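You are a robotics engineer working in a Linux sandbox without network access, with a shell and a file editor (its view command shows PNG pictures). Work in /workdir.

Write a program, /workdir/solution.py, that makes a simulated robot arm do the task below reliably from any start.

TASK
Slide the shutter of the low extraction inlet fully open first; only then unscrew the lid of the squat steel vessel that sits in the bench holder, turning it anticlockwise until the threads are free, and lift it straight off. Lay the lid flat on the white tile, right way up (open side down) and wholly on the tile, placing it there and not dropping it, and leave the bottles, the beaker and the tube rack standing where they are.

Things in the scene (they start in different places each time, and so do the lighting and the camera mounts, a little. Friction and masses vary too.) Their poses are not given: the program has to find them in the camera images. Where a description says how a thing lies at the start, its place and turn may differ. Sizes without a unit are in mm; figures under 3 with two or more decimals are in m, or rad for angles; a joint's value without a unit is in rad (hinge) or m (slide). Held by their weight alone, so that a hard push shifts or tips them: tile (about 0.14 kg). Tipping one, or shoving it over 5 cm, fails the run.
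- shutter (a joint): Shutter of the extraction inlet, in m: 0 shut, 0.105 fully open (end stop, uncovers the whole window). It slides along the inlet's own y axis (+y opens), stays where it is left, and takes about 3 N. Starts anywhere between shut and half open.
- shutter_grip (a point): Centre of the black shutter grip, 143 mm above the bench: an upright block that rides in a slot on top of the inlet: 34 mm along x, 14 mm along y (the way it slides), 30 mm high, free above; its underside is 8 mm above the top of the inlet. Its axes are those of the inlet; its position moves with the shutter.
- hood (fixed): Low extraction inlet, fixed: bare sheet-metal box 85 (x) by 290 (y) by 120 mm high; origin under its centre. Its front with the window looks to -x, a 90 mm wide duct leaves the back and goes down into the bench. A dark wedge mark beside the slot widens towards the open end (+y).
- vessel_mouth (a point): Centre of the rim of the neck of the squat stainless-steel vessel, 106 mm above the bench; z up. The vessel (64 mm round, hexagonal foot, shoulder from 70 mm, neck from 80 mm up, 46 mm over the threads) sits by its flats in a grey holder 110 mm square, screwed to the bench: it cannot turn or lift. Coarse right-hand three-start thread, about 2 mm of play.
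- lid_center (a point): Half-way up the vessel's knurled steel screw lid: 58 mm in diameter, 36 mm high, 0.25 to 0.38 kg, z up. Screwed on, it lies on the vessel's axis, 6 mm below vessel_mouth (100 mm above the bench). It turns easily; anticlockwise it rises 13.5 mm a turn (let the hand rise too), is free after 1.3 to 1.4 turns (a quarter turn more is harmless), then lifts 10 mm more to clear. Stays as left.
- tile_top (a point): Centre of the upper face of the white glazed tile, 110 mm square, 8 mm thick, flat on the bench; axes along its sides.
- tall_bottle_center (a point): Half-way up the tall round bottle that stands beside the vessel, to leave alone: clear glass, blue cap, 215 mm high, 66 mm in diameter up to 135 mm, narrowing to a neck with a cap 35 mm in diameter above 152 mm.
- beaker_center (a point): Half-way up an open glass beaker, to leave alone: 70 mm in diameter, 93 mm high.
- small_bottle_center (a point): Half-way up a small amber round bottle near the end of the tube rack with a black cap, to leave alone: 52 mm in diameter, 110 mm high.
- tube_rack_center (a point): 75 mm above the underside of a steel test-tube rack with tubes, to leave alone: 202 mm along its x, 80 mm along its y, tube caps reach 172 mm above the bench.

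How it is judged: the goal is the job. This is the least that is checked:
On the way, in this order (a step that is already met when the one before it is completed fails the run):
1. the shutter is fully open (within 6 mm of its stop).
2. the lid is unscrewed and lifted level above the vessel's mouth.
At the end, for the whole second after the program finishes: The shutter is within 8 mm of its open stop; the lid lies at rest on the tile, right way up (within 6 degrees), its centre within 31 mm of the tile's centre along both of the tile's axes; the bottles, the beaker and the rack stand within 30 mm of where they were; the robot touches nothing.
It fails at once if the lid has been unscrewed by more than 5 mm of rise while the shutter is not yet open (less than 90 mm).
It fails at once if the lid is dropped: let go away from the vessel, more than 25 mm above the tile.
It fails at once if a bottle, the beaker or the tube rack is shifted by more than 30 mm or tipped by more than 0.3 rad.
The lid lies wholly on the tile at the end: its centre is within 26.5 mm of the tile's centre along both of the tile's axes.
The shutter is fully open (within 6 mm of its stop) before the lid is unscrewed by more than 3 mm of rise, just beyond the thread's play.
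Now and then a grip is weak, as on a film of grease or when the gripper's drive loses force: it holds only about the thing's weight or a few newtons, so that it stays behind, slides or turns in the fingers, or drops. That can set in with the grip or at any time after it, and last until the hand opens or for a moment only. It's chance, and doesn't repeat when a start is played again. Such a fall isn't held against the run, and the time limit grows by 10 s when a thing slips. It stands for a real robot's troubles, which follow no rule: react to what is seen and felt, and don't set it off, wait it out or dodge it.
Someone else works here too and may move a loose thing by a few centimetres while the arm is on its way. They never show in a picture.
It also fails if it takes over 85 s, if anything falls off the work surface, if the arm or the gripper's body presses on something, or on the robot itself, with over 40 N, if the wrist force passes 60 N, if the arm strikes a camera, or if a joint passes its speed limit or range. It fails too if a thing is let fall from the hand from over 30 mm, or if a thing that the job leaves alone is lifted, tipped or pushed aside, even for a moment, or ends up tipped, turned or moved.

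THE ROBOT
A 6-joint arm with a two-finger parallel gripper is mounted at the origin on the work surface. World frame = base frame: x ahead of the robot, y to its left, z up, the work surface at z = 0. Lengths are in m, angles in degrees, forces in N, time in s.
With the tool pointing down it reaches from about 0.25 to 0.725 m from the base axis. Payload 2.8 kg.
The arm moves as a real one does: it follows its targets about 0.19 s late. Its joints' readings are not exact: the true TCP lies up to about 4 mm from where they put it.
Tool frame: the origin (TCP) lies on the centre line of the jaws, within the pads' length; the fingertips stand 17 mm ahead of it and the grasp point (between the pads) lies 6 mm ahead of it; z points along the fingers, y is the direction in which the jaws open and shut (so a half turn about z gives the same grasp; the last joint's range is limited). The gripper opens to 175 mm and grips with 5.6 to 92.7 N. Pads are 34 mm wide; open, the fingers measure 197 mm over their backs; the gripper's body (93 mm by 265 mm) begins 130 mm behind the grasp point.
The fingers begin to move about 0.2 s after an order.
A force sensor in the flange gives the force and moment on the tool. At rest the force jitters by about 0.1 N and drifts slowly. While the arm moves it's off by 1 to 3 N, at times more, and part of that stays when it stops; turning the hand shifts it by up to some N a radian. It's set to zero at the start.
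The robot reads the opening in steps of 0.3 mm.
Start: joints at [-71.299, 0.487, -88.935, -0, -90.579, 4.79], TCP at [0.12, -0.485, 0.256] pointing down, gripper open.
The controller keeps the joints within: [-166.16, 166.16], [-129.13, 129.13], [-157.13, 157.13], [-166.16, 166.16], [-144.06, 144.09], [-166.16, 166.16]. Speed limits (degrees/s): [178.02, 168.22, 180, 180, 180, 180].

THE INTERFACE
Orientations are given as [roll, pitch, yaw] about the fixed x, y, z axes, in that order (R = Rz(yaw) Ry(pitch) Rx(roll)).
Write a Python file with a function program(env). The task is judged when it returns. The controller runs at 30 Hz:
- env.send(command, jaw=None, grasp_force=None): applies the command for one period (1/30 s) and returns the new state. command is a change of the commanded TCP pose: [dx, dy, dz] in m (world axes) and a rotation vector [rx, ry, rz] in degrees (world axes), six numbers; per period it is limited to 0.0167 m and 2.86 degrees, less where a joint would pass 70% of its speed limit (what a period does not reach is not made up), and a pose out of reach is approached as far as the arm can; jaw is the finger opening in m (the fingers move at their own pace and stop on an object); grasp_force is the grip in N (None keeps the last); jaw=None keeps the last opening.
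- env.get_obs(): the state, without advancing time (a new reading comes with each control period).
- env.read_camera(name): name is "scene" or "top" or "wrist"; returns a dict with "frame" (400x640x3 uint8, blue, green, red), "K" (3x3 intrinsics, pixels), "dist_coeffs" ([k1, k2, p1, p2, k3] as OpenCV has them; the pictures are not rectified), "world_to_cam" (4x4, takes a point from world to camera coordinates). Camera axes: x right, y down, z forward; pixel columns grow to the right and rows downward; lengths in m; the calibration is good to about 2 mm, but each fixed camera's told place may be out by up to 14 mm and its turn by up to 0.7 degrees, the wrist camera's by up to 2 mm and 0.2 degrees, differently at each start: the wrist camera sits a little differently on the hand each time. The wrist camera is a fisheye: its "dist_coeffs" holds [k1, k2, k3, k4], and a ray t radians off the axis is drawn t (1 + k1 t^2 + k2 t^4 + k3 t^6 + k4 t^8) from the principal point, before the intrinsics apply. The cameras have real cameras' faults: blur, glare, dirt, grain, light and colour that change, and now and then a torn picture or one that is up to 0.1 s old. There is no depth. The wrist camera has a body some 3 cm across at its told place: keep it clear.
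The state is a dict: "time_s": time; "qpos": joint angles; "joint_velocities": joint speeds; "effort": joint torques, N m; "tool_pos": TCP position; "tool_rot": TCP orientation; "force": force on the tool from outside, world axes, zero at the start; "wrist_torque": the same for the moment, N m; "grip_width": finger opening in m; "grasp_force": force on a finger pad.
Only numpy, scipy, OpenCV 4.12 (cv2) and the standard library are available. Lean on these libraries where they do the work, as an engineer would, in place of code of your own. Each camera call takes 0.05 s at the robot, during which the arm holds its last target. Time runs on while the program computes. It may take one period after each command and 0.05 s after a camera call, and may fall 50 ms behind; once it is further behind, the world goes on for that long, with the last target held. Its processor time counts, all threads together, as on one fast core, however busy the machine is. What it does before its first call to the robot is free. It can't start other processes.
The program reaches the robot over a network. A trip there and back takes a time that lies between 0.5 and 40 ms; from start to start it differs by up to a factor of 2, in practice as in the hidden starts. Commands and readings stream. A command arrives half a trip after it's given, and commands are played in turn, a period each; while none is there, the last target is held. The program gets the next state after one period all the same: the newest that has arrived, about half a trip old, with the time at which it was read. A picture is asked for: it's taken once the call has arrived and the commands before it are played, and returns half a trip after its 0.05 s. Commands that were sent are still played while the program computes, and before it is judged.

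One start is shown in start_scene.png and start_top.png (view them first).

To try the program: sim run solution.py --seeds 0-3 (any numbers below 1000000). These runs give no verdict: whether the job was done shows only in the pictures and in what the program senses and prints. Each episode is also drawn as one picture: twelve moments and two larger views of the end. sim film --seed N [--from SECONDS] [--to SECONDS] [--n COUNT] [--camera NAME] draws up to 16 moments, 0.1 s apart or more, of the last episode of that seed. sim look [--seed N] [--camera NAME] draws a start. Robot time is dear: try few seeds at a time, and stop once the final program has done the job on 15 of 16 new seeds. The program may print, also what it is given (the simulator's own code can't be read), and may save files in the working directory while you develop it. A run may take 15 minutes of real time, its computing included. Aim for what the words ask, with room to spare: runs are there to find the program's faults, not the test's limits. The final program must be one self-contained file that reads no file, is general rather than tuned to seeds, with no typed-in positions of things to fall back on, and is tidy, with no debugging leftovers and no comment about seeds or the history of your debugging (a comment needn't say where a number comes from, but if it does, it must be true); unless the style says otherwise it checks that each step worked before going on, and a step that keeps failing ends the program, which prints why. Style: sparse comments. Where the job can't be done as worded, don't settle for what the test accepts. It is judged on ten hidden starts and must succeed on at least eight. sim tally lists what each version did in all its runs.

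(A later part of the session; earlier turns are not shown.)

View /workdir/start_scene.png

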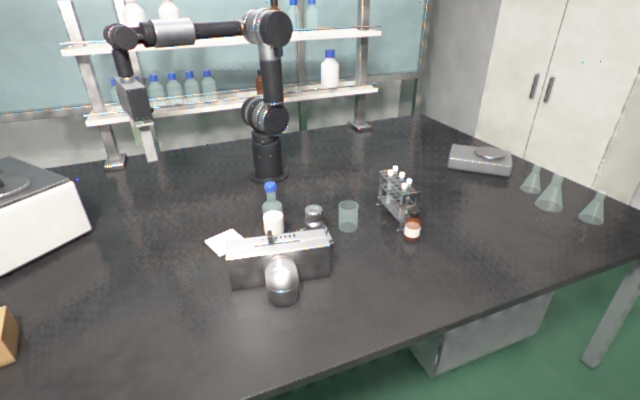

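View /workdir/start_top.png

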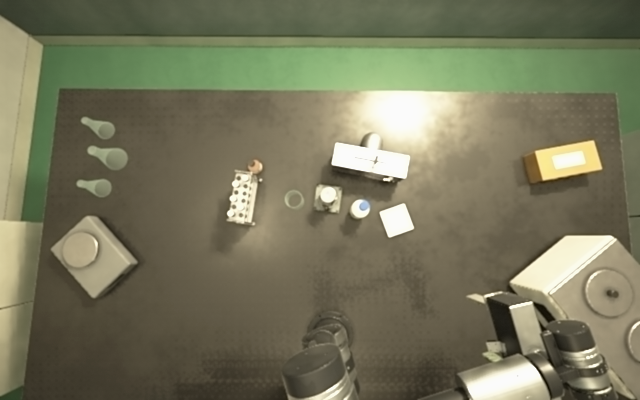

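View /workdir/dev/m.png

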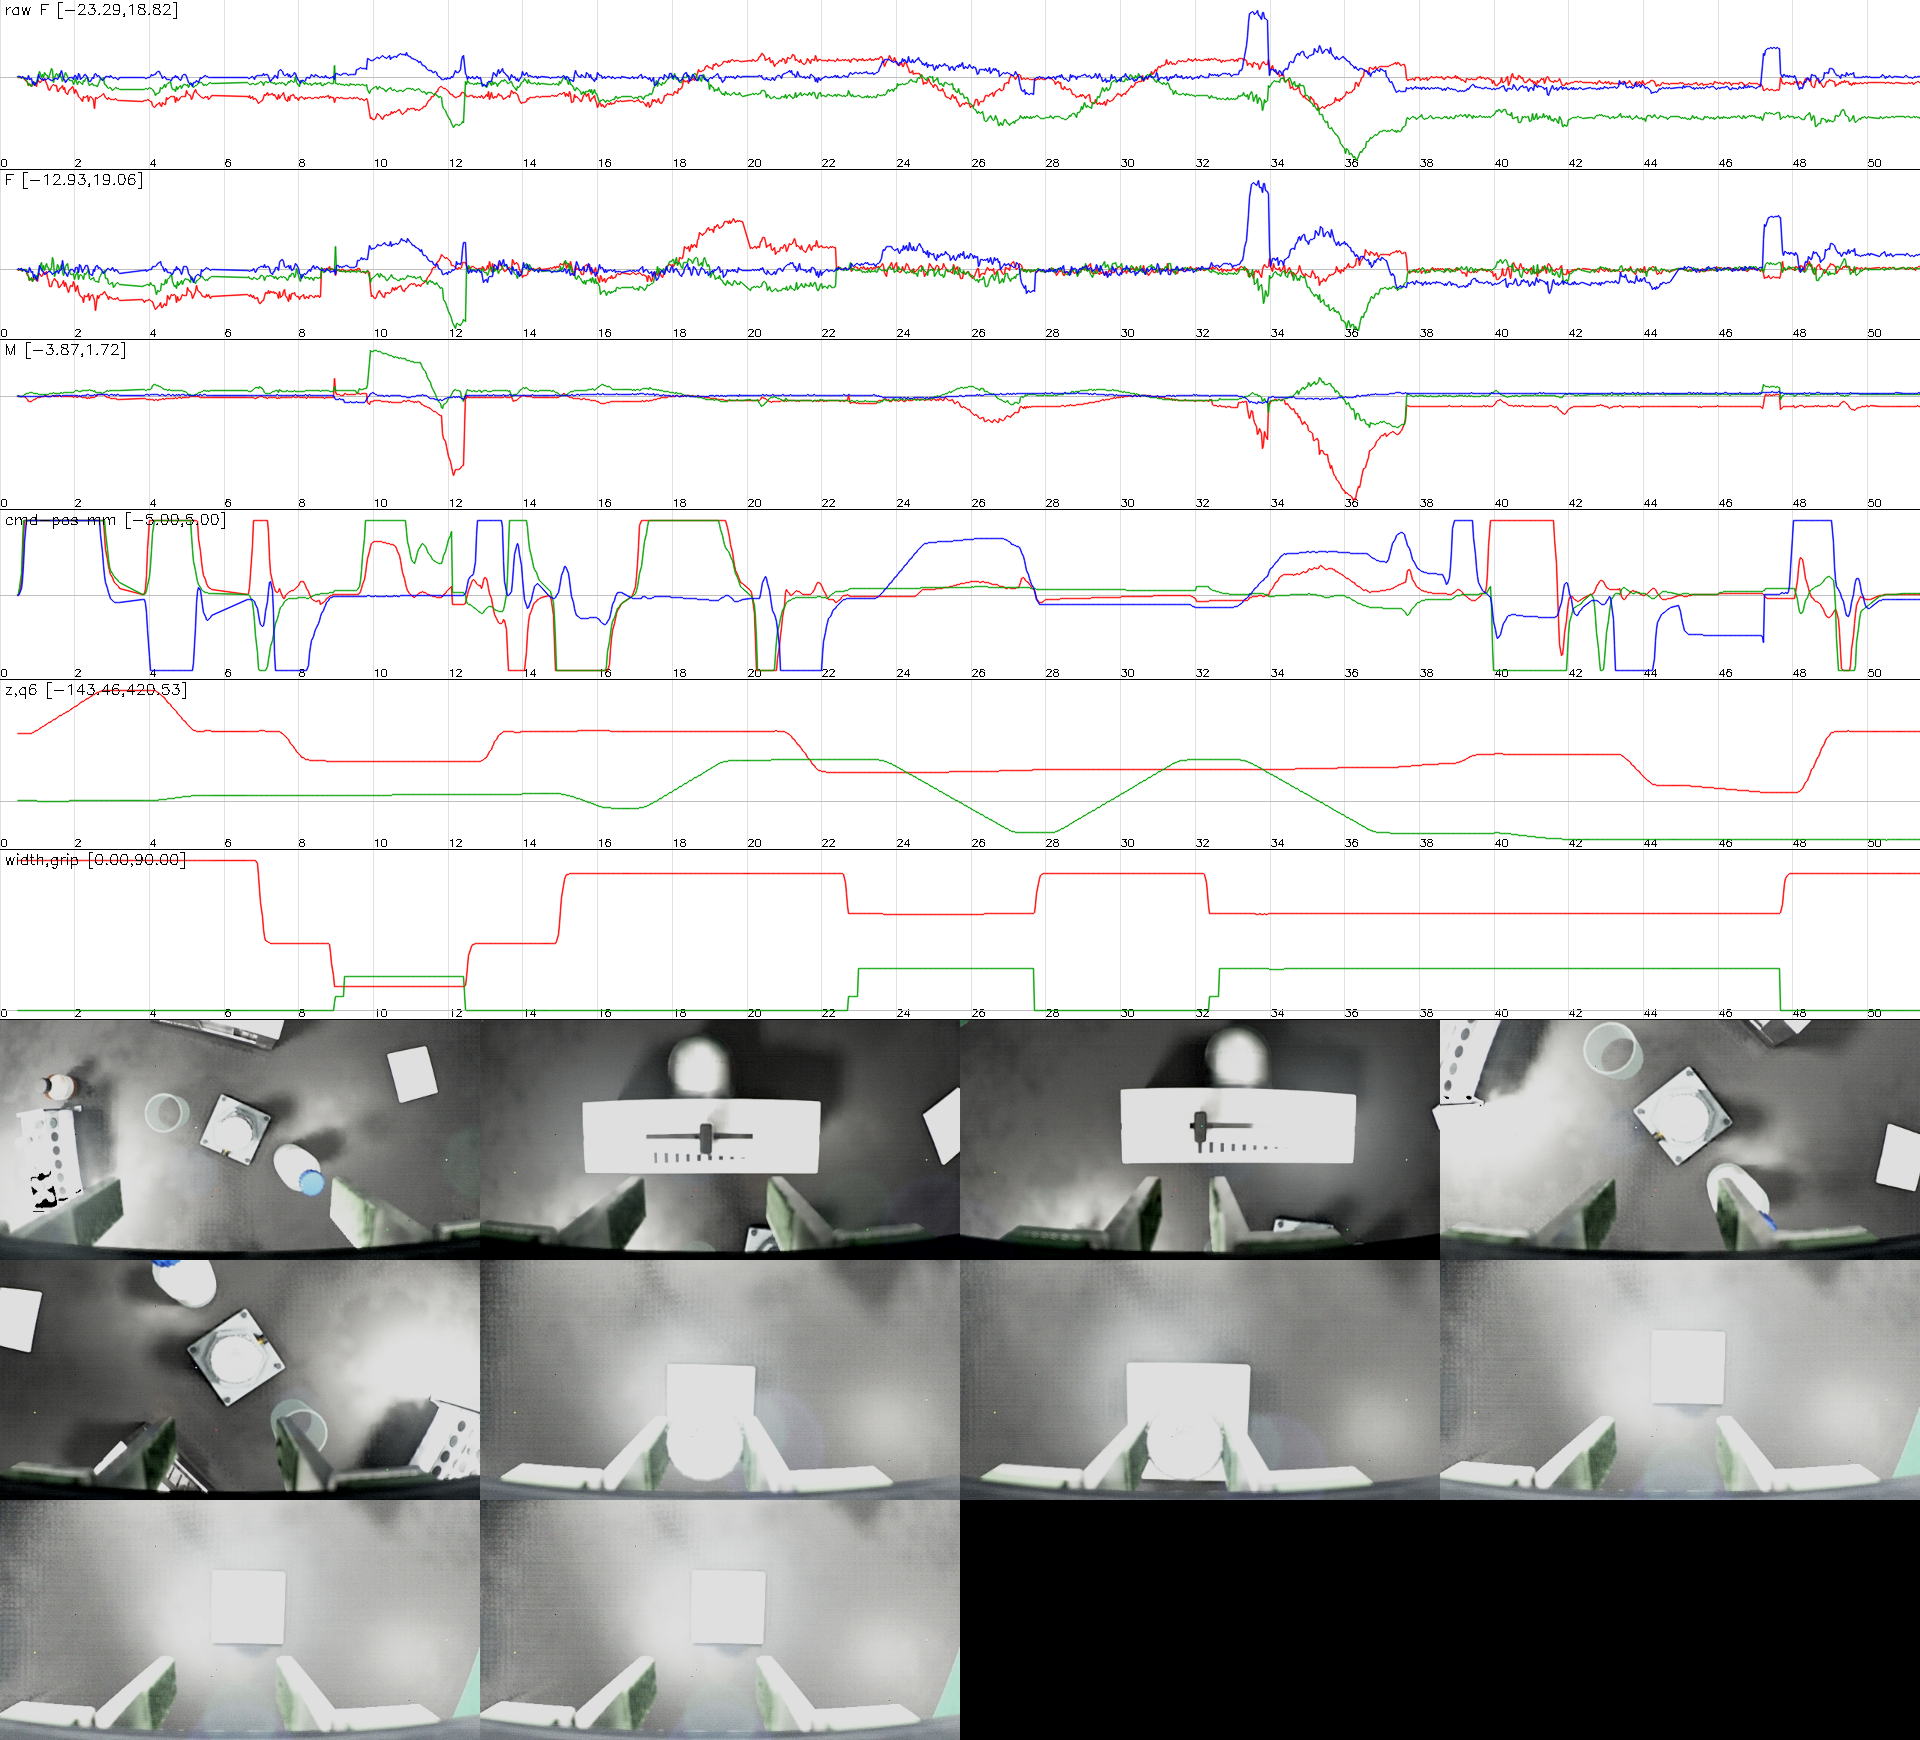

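View /workdir/pics/film_6_0.png

```bash
cd /workdir; cat > dev/dump.py <<'E'
import sys,pickle,numpy as np
np.set_printoptions(precision=1,suppress=True,linewidth=170)
L,C,J=pickle.load(open(f'/workdir/dev/log_{sys.argv[1]}.pkl','rb'))
for s in L[::int(sys.argv[4])]:
    if float(sys.argv[2])<s['time_s']<float(sys.argv[3]): print(f"{s['time_s']:.2f}",s['cmd'][:3]*1e3,s['tool_pos']*1e3,f"{s['tool_rot'][2]:.0f}",s['f'],f"Mz {s['wrist_torque'][2]:.3f} w {s['grip_width']*1e3:.1f} g {s['grasp_force']:.1f}")
E
python3 dev/dump.py 7639 22 28 8;python3 dev/dump.py 7639 32 40 6; python3 dev/dump.py 7639 46.8 48 2
```

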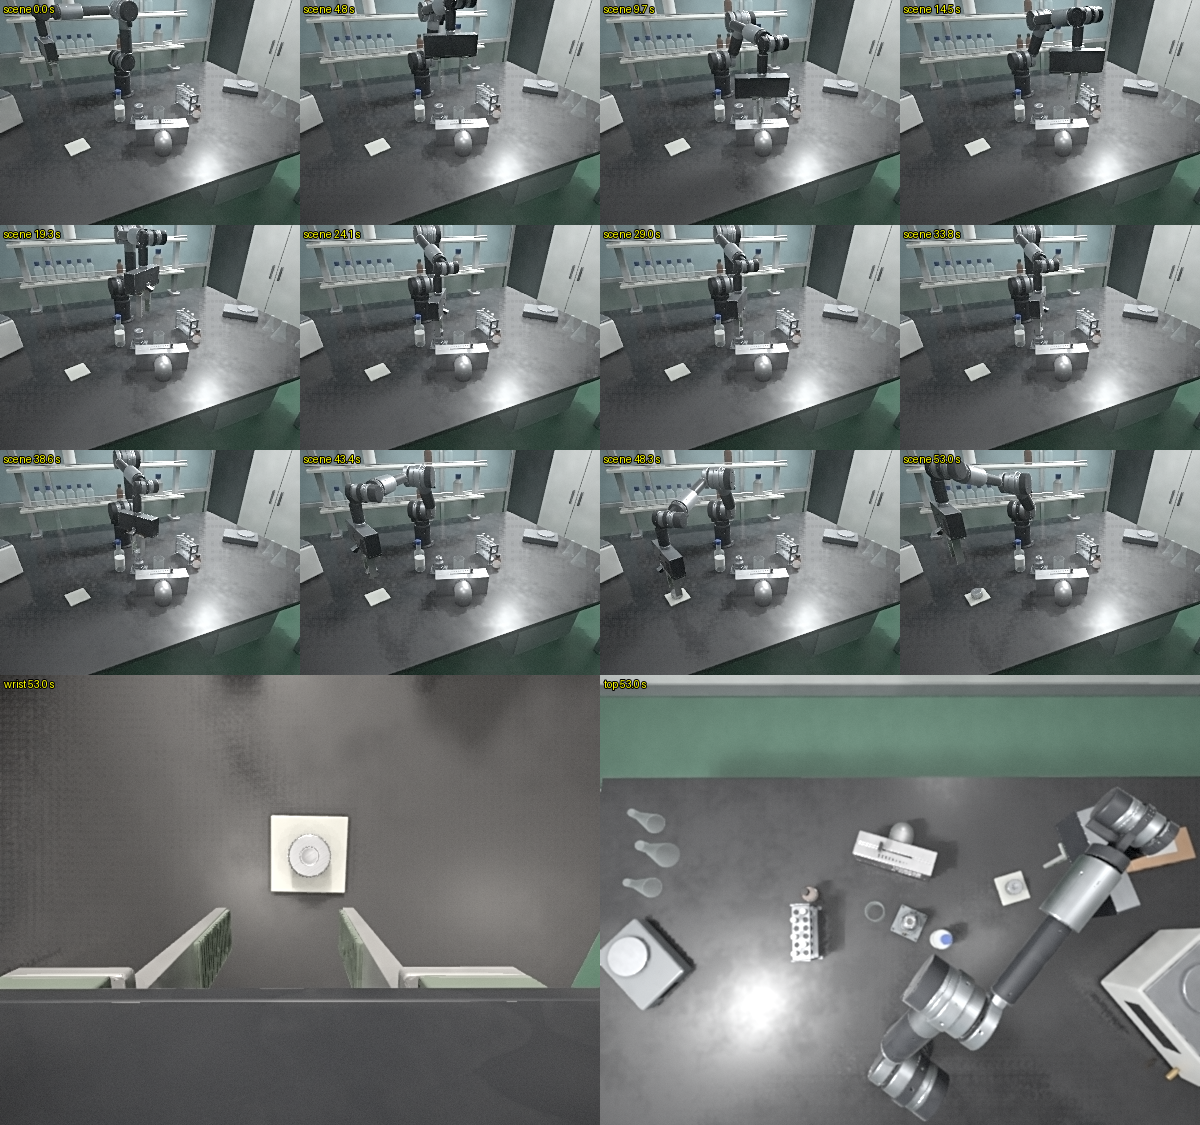

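```text
22.02 [447.5  -3.6 110. ] [447.   -3.4 113.9] -153 [ 4.7 -4.  -0.6] Mz 0.034 w 82.0 g 0.0
22.29 [447.5  -3.6 110. ] [447.8  -3.6 111.1] -153 [ 4.8 -3.8 -0.1] Mz 0.026 w 82.0 g 0.0
22.56 [447.2  -3.4 110. ] [447.3  -3.7 110.4] -153 [ 0.1  0.1 -0.1] Mz 0.027 w 82.0 g 0.0
22.82 [447.2  -3.4 110. ] [447.3  -3.9 110.3] -153 [ 0.2 -0.3  0.9] Mz 0.030 w 57.9 g 8.0
23.09 [447.2  -3.4 110. ] [447.3  -3.9 110.3] -153 [ 0.1 -0.6  1.1] Mz 0.023 w 57.9 g 25.0
23.36 [447.2  -3.4 110. ] [447.3  -3.9 110.3] -153 [-0.  -0.5  1. ] Mz 0.034 w 57.9 g 25.0
23.62 [447.2  -3.4 110.4] [447.3  -3.9 110.3] -151 [ 1.3 -0.2  3.6] Mz -0.031 w 57.9 g 25.0
23.89 [447.2  -3.4 111.2] [447.3  -3.9 110.3] -136 [0.6 0.1 4.4] Mz -0.044 w 57.6 g 25.0
24.16 [447.2  -3.4 112. ] [447.3  -3.9 110.3] -115 [ 0.6 -0.   3.9] Mz -0.074 w 57.6 g 25.0
24.43 [447.2  -3.4 112.8] [447.3  -3.9 110.3] -94 [-0.7 -0.1  4. ] Mz -0.070 w 57.6 g 25.0
24.69 [447.2  -3.4 113.6] [446.8  -3.9 110.3] -73 [0.1 0.6 4.4] Mz -0.056 w 57.6 g 25.0
24.96 [447.2  -3.4 114.4] [446.8  -3.9 110.9] -52 [ 0.2 -0.2  3.2] Mz -0.047 w 57.6 g 25.0
25.23 [447.2  -3.4 115.2] [446.7  -3.9 111.7] -31 [ 0.3 -1.1  2.9] Mz -0.047 w 57.6 g 25.0
25.49 [447.2  -3.4 116. ] [446.6  -3.9 112.4] -9 [-0.8  0.1  2.5] Mz -0.016 w 57.6 g 25.0
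25.76 [447.2  -3.4 116.8] [446.4  -4.  113.1] 12 [-1.9 -0.9  3. ] Mz 0.006 w 57.6 g 25.0
26.02 [447.2  -3.4 117.6] [446.3  -4.  113.9] 33 [-1.8 -1.3  3. ] Mz 0.011 w 57.6 g 25.0
26.29 [447.2  -3.4 118.4] [446.3  -4.  114.6] 54 [-0.8 -2.2  2.1] Mz 0.044 w 57.6 g 25.0
26.56 [447.2  -3.5 119.2] [446.5  -4.  115.4] 75 [-0.2 -1.2  1.1] Mz 0.052 w 57.9 g 25.0
26.82 [447.2  -3.5 120. ] [446.6  -4.  116.2] 96 [-0.9 -2.   0.5] Mz 0.048 w 57.9 g 25.0
27.09 [447.2  -3.5 120.3] [446.8  -3.9 116.9] 115 [ 1.2 -2.   0.8] Mz 0.078 w 57.9 g 25.0
27.36 [447.2  -3.5 120.3] [446.1  -4.  117.5] 121 [ 0.8  0.2 -2.7] Mz 0.102 w 57.9 g 25.0
27.62 [447.2  -3.5 120.3] [446.7  -3.9 119.6] 122 [-0.4  0.  -4.6] Mz 0.109 w 57.9 g 25.0
27.89 [447.2  -3.5 120.3] [447.7  -3.8 121. ] 122 [-0.3 -0.5 -0.2] Mz 0.098 w 81.1 g 0.0
32.16 [447.3  -3.3 120.3] [447.7  -3.8 121.1] -153 [-0.   0.2  0.5] Mz 0.036 w 82.0 g 0.0
32.36 [447.3  -3.3 120.3] [447.7  -3.8 121.1] -153 [-0.1 -0.   0.1] Mz 0.036 w 62.6 g 0.0
32.56 [447.3  -3.3 120.3] [447.6  -3.5 121.1] -153 [ 0.4 -0.6  0.9] Mz 0.024 w 57.9 g 8.0
32.76 [447.3  -3.3 120.3] [447.6  -3.4 121.1] -153 [-0.  -0.8  1.3] Mz 0.036 w 57.9 g 25.0
32.96 [447.3  -3.3 120.3] [447.6  -3.3 121.1] -153 [-0.2 -1.   1.1] Mz 0.019 w 57.9 g 25.0
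33.16 [447.3  -3.3 120.4] [447.6  -3.3 121.1] -153 [-0.3 -0.7  1.1] Mz 0.008 w 57.9 g 25.0
33.36 [447.3  -3.3 121. ] [447.7  -3.3 121.2] -148 [ 0.3 -0.2  6.1] Mz -0.068 w 57.9 g 25.0
33.56 [447.3  -3.3 121.9] [447.4  -3.4 121.6] -136 [-1.9 -1.2 18.5] Mz -0.219 w 57.9 g 25.0
33.76 [447.3  -3.3 123. ] [447.3  -3.4 122.1] -120 [-1.6 -3.3 17.5] Mz -0.245 w 57.6 g 25.0
33.96 [447.3  -3.4 124.1] [447.3  -3.3 122.7] -105 [ 0.7 -5.2 16. ] Mz -0.043 w 57.9 g 25.0
34.16 [447.3  -3.4 124.7] [446.4  -3.3 122.6] -89 [ 0.2 -0.4  1.9] Mz -0.037 w 57.9 g 24.4
34.36 [447.3  -3.4 125.3] [445.9  -3.4 122.6] -73 [ 0.6 -0.5  0.8] Mz -0.043 w 57.9 g 24.4
34.56 [447.3  -3.4 125.9] [445.9  -3.4 123.2] -57 [-0.2 -0.2  4.2] Mz -0.054 w 57.9 g 25.0
34.76 [447.3  -3.4 126.5] [445.9  -3.4 123.8] -41 [-0.3 -2.   6.8] Mz -0.092 w 57.9 g 25.0
34.96 [447.3  -3.4 127.2] [445.7  -3.5 124.4] -25 [-0.8 -2.2  6.2] Mz -0.105 w 57.9 g 25.0
35.16 [447.3  -3.5 127.8] [445.5  -3.5 125. ] -9 [-0.9 -5.4  6.5] Mz -0.123 w 57.9 g 25.0
35.36 [447.3  -3.6 128.5] [445.3  -3.6 125.7] 7 [-2.7 -7.1  9.2] Mz -0.104 w 57.9 g 25.0
35.56 [447.3  -3.8 129.3] [445.5  -3.6 126.4] 22 [-1.4 -7.5  7.9] Mz -0.075 w 57.9 g 25.0
35.76 [447.3  -4.  129.9] [445.7  -4.  127. ] 38 [-0.7 -8.9  5.7] Mz -0.071 w 57.9 g 25.0
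35.96 [447.3  -4.3 130.5] [446.   -4.3 127.7] 54 [ -0.5 -10.8   5.6] Mz -0.065 w 57.9 g 25.0
36.16 [447.3  -4.7 131.2] [446.3  -4.4 128.4] 70 [  0.7 -12.3   4.7] Mz -0.031 w 57.9 g 25.0
36.36 [447.3  -5.1 131.8] [446.7  -4.5 129. ] 86 [  2.4 -12.9   2.5] Mz 0.015 w 57.9 g 25.0
36.56 [447.3  -5.4 132.3] [446.9  -4.7 129.5] 102 [ 4.3 -9.2  2.2] Mz 0.028 w 57.9 g 25.0
36.76 [447.3  -5.6 132.5] [447.1  -4.7 130. ] 116 [ 3.3 -6.1  1.1] Mz 0.061 w 57.9 g 25.0
36.96 [447.3  -5.7 132.5] [447.1  -4.8 130.3] 121 [ 3.2 -4.2  1.9] Mz 0.079 w 57.9 g 25.0
37.16 [447.4  -5.8 132.8] [447.   -4.9 130.4] 122 [ 3.1 -4.2  0.5] Mz 0.083 w 57.9 g 25.0
37.36 [447.4  -5.8 134.4] [446.9  -4.9 130.6] 122 [ 3.9 -4.2 -3. ] Mz 0.120 w 57.9 g 25.0
37.56 [447.5  -5.9 136. ] [446.7  -4.9 131.8] 122 [ 3.5 -4.  -3.7] Mz 0.115 w 57.9 g 25.0
37.76 [447.5  -5.9 137.6] [445.9  -4.8 134.7] 122 [-0.5 -0.7 -2.9] Mz 0.098 w 57.9 g 25.0
37.96 [447.5  -5.9 139.2] [447.   -5.4 137.4] 122 [-0.1 -0.7 -2.9] Mz 0.114 w 57.9 g 25.0
38.16 [447.5  -5.9 140.8] [447.2  -5.6 139.3] 122 [-0.5 -0.8 -2.6] Mz 0.098 w 57.9 g 25.0
38.36 [447.5  -5.9 142.4] [447.3  -5.6 140.9] 122 [ 0.3 -0.1 -2.8] Mz 0.117 w 57.9 g 25.0
38.56 [447.5  -5.9 144. ] [447.4  -5.6 142.6] 122 [ 0.1 -0.3 -2.9] Mz 0.089 w 57.9 g 25.0
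38.76 [447.5  -5.9 144.9] [447.4  -5.6 144.1] 122 [ 0.   0.1 -3. ] Mz 0.099 w 57.9 g 25.0
38.96 [447.5  -5.9 153.6] [447.2  -5.8 145.8] 122 [-0.1 -0.4 -3.3] Mz 0.101 w 57.9 g 25.0
39.16 [447.5  -5.9 168.8] [447.3  -5.9 154.8] 122 [-0.8  0.3 -3.7] Mz 0.108 w 57.9 g 25.0
39.36 [447.5  -5.9 177.6] [447.8  -5.9 169. ] 122 [-0.7  0.4 -3.3] Mz 0.112 w 57.9 g 25.0
39.56 [447.5  -5.9 178. ] [447.7  -5.9 176.8] 122 [-0.4 -0.1 -2.4] Mz 0.110 w 57.9 g 25.0
39.76 [447.5  -5.9 178. ] [447.3  -6.  177.8] 122 [-0.   0.  -2.9] Mz 0.094 w 57.9 g 25.0
39.96 [462.   -9.3 178. ] [448.4  -5.9 179.1] 122 [-0.5 -0.1 -3.4] Mz 0.107 w 57.9 g 25.0
46.81 [ 585.3 -411.9   38.2] [ 585.2 -412.1   40.9] 108 [-0.3  0.3  0.1] Mz 0.117 w 57.9 g 25.0
46.88 [ 585.3 -411.9   37.4] [ 585.2 -412.1   40.1] 108 [0.2 0.5 0.2] Mz 0.098 w 57.9 g 25.0
46.94 [ 585.3 -411.9   36.6] [ 585.2 -412.1   39.3] 108 [0.1 0.5 0.4] Mz 0.129 w 57.9 g 25.0
47.01 [ 585.3 -411.9   35.8] [ 585.2 -412.1   38.5] 108 [ 0.1  0.7 -0. ] Mz 0.104 w 57.9 g 25.0
47.08 [ 585.3 -411.9   35. ] [ 585.2 -412.1   37.7] 108 [0.1 0.1 0.2] Mz 0.099 w 57.9 g 25.0
47.14 [ 585.3 -411.9   34.2] [ 585.2 -412.1   36.9] 108 [-0.4 -0.1  0.3] Mz 0.094 w 57.9 g 25.0
47.21 [ 585.3 -411.9   33.4] [ 585.3 -412.2   36.5] 108 [-0.8 -0.7  6.4] Mz 0.138 w 57.9 g 25.0
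47.27 [ 585.3 -411.9   36.5] [ 585.5 -412.3   36.5] 108 [-1.8  1.1  9.2] Mz 0.145 w 57.9 g 25.0
47.34 [ 585.3 -411.9   36.5] [ 585.6 -412.4   36.5] 108 [-1.4  1.2 11.1] Mz 0.130 w 57.9 g 25.0
47.41 [ 585.3 -411.9   36.5] [ 585.6 -412.4   36.5] 108 [-2.   1.5 11.2] Mz 0.146 w 57.9 g 25.0
47.48 [ 585.3 -411.9   36.5] [ 585.6 -412.4   36.5] 108 [-1.5  1.3 11.1] Mz 0.130 w 57.9 g 25.0
47.54 [ 585.3 -411.9   36.5] [ 585.6 -412.4   36.5] 108 [-1.8  1.  11.3] Mz 0.142 w 57.9 g 25.0
47.61 [ 585.3 -411.9   36.5] [ 585.6 -412.4   36.5] 108 [-1.7  1.4 11.4] Mz 0.164 w 57.9 g 25.0
47.67 [ 585.3 -411.9   36.5] [ 585.6 -412.4   36.4] 108 [-1.2  1.4 11. ] Mz 0.092 w 58.5 g 0.0
47.74 [ 585.3 -411.9   36.5] [ 585.6 -412.4   36.4] 108 [0.1 0.1 3. ] Mz 0.117 w 69.6 g 0.0
47.81 [ 585.3 -411.9   36.5] [ 585.5 -412.4   36.4] 108 [-0.3  0.1  3.8] Mz 0.113 w 78.9 g 0.0
47.88 [ 585.3 -411.9   36.6] [ 585.5 -412.4   36.4] 108 [0.2 0.6 3.6] Mz 0.112 w 81.1 g 0.0
47.94 [ 585.3 -411.9   38.1] [ 585.5 -412.4   36.4] 108 [0.3 0.2 3.6] Mz 0.105 w 81.7 g 0.0
```

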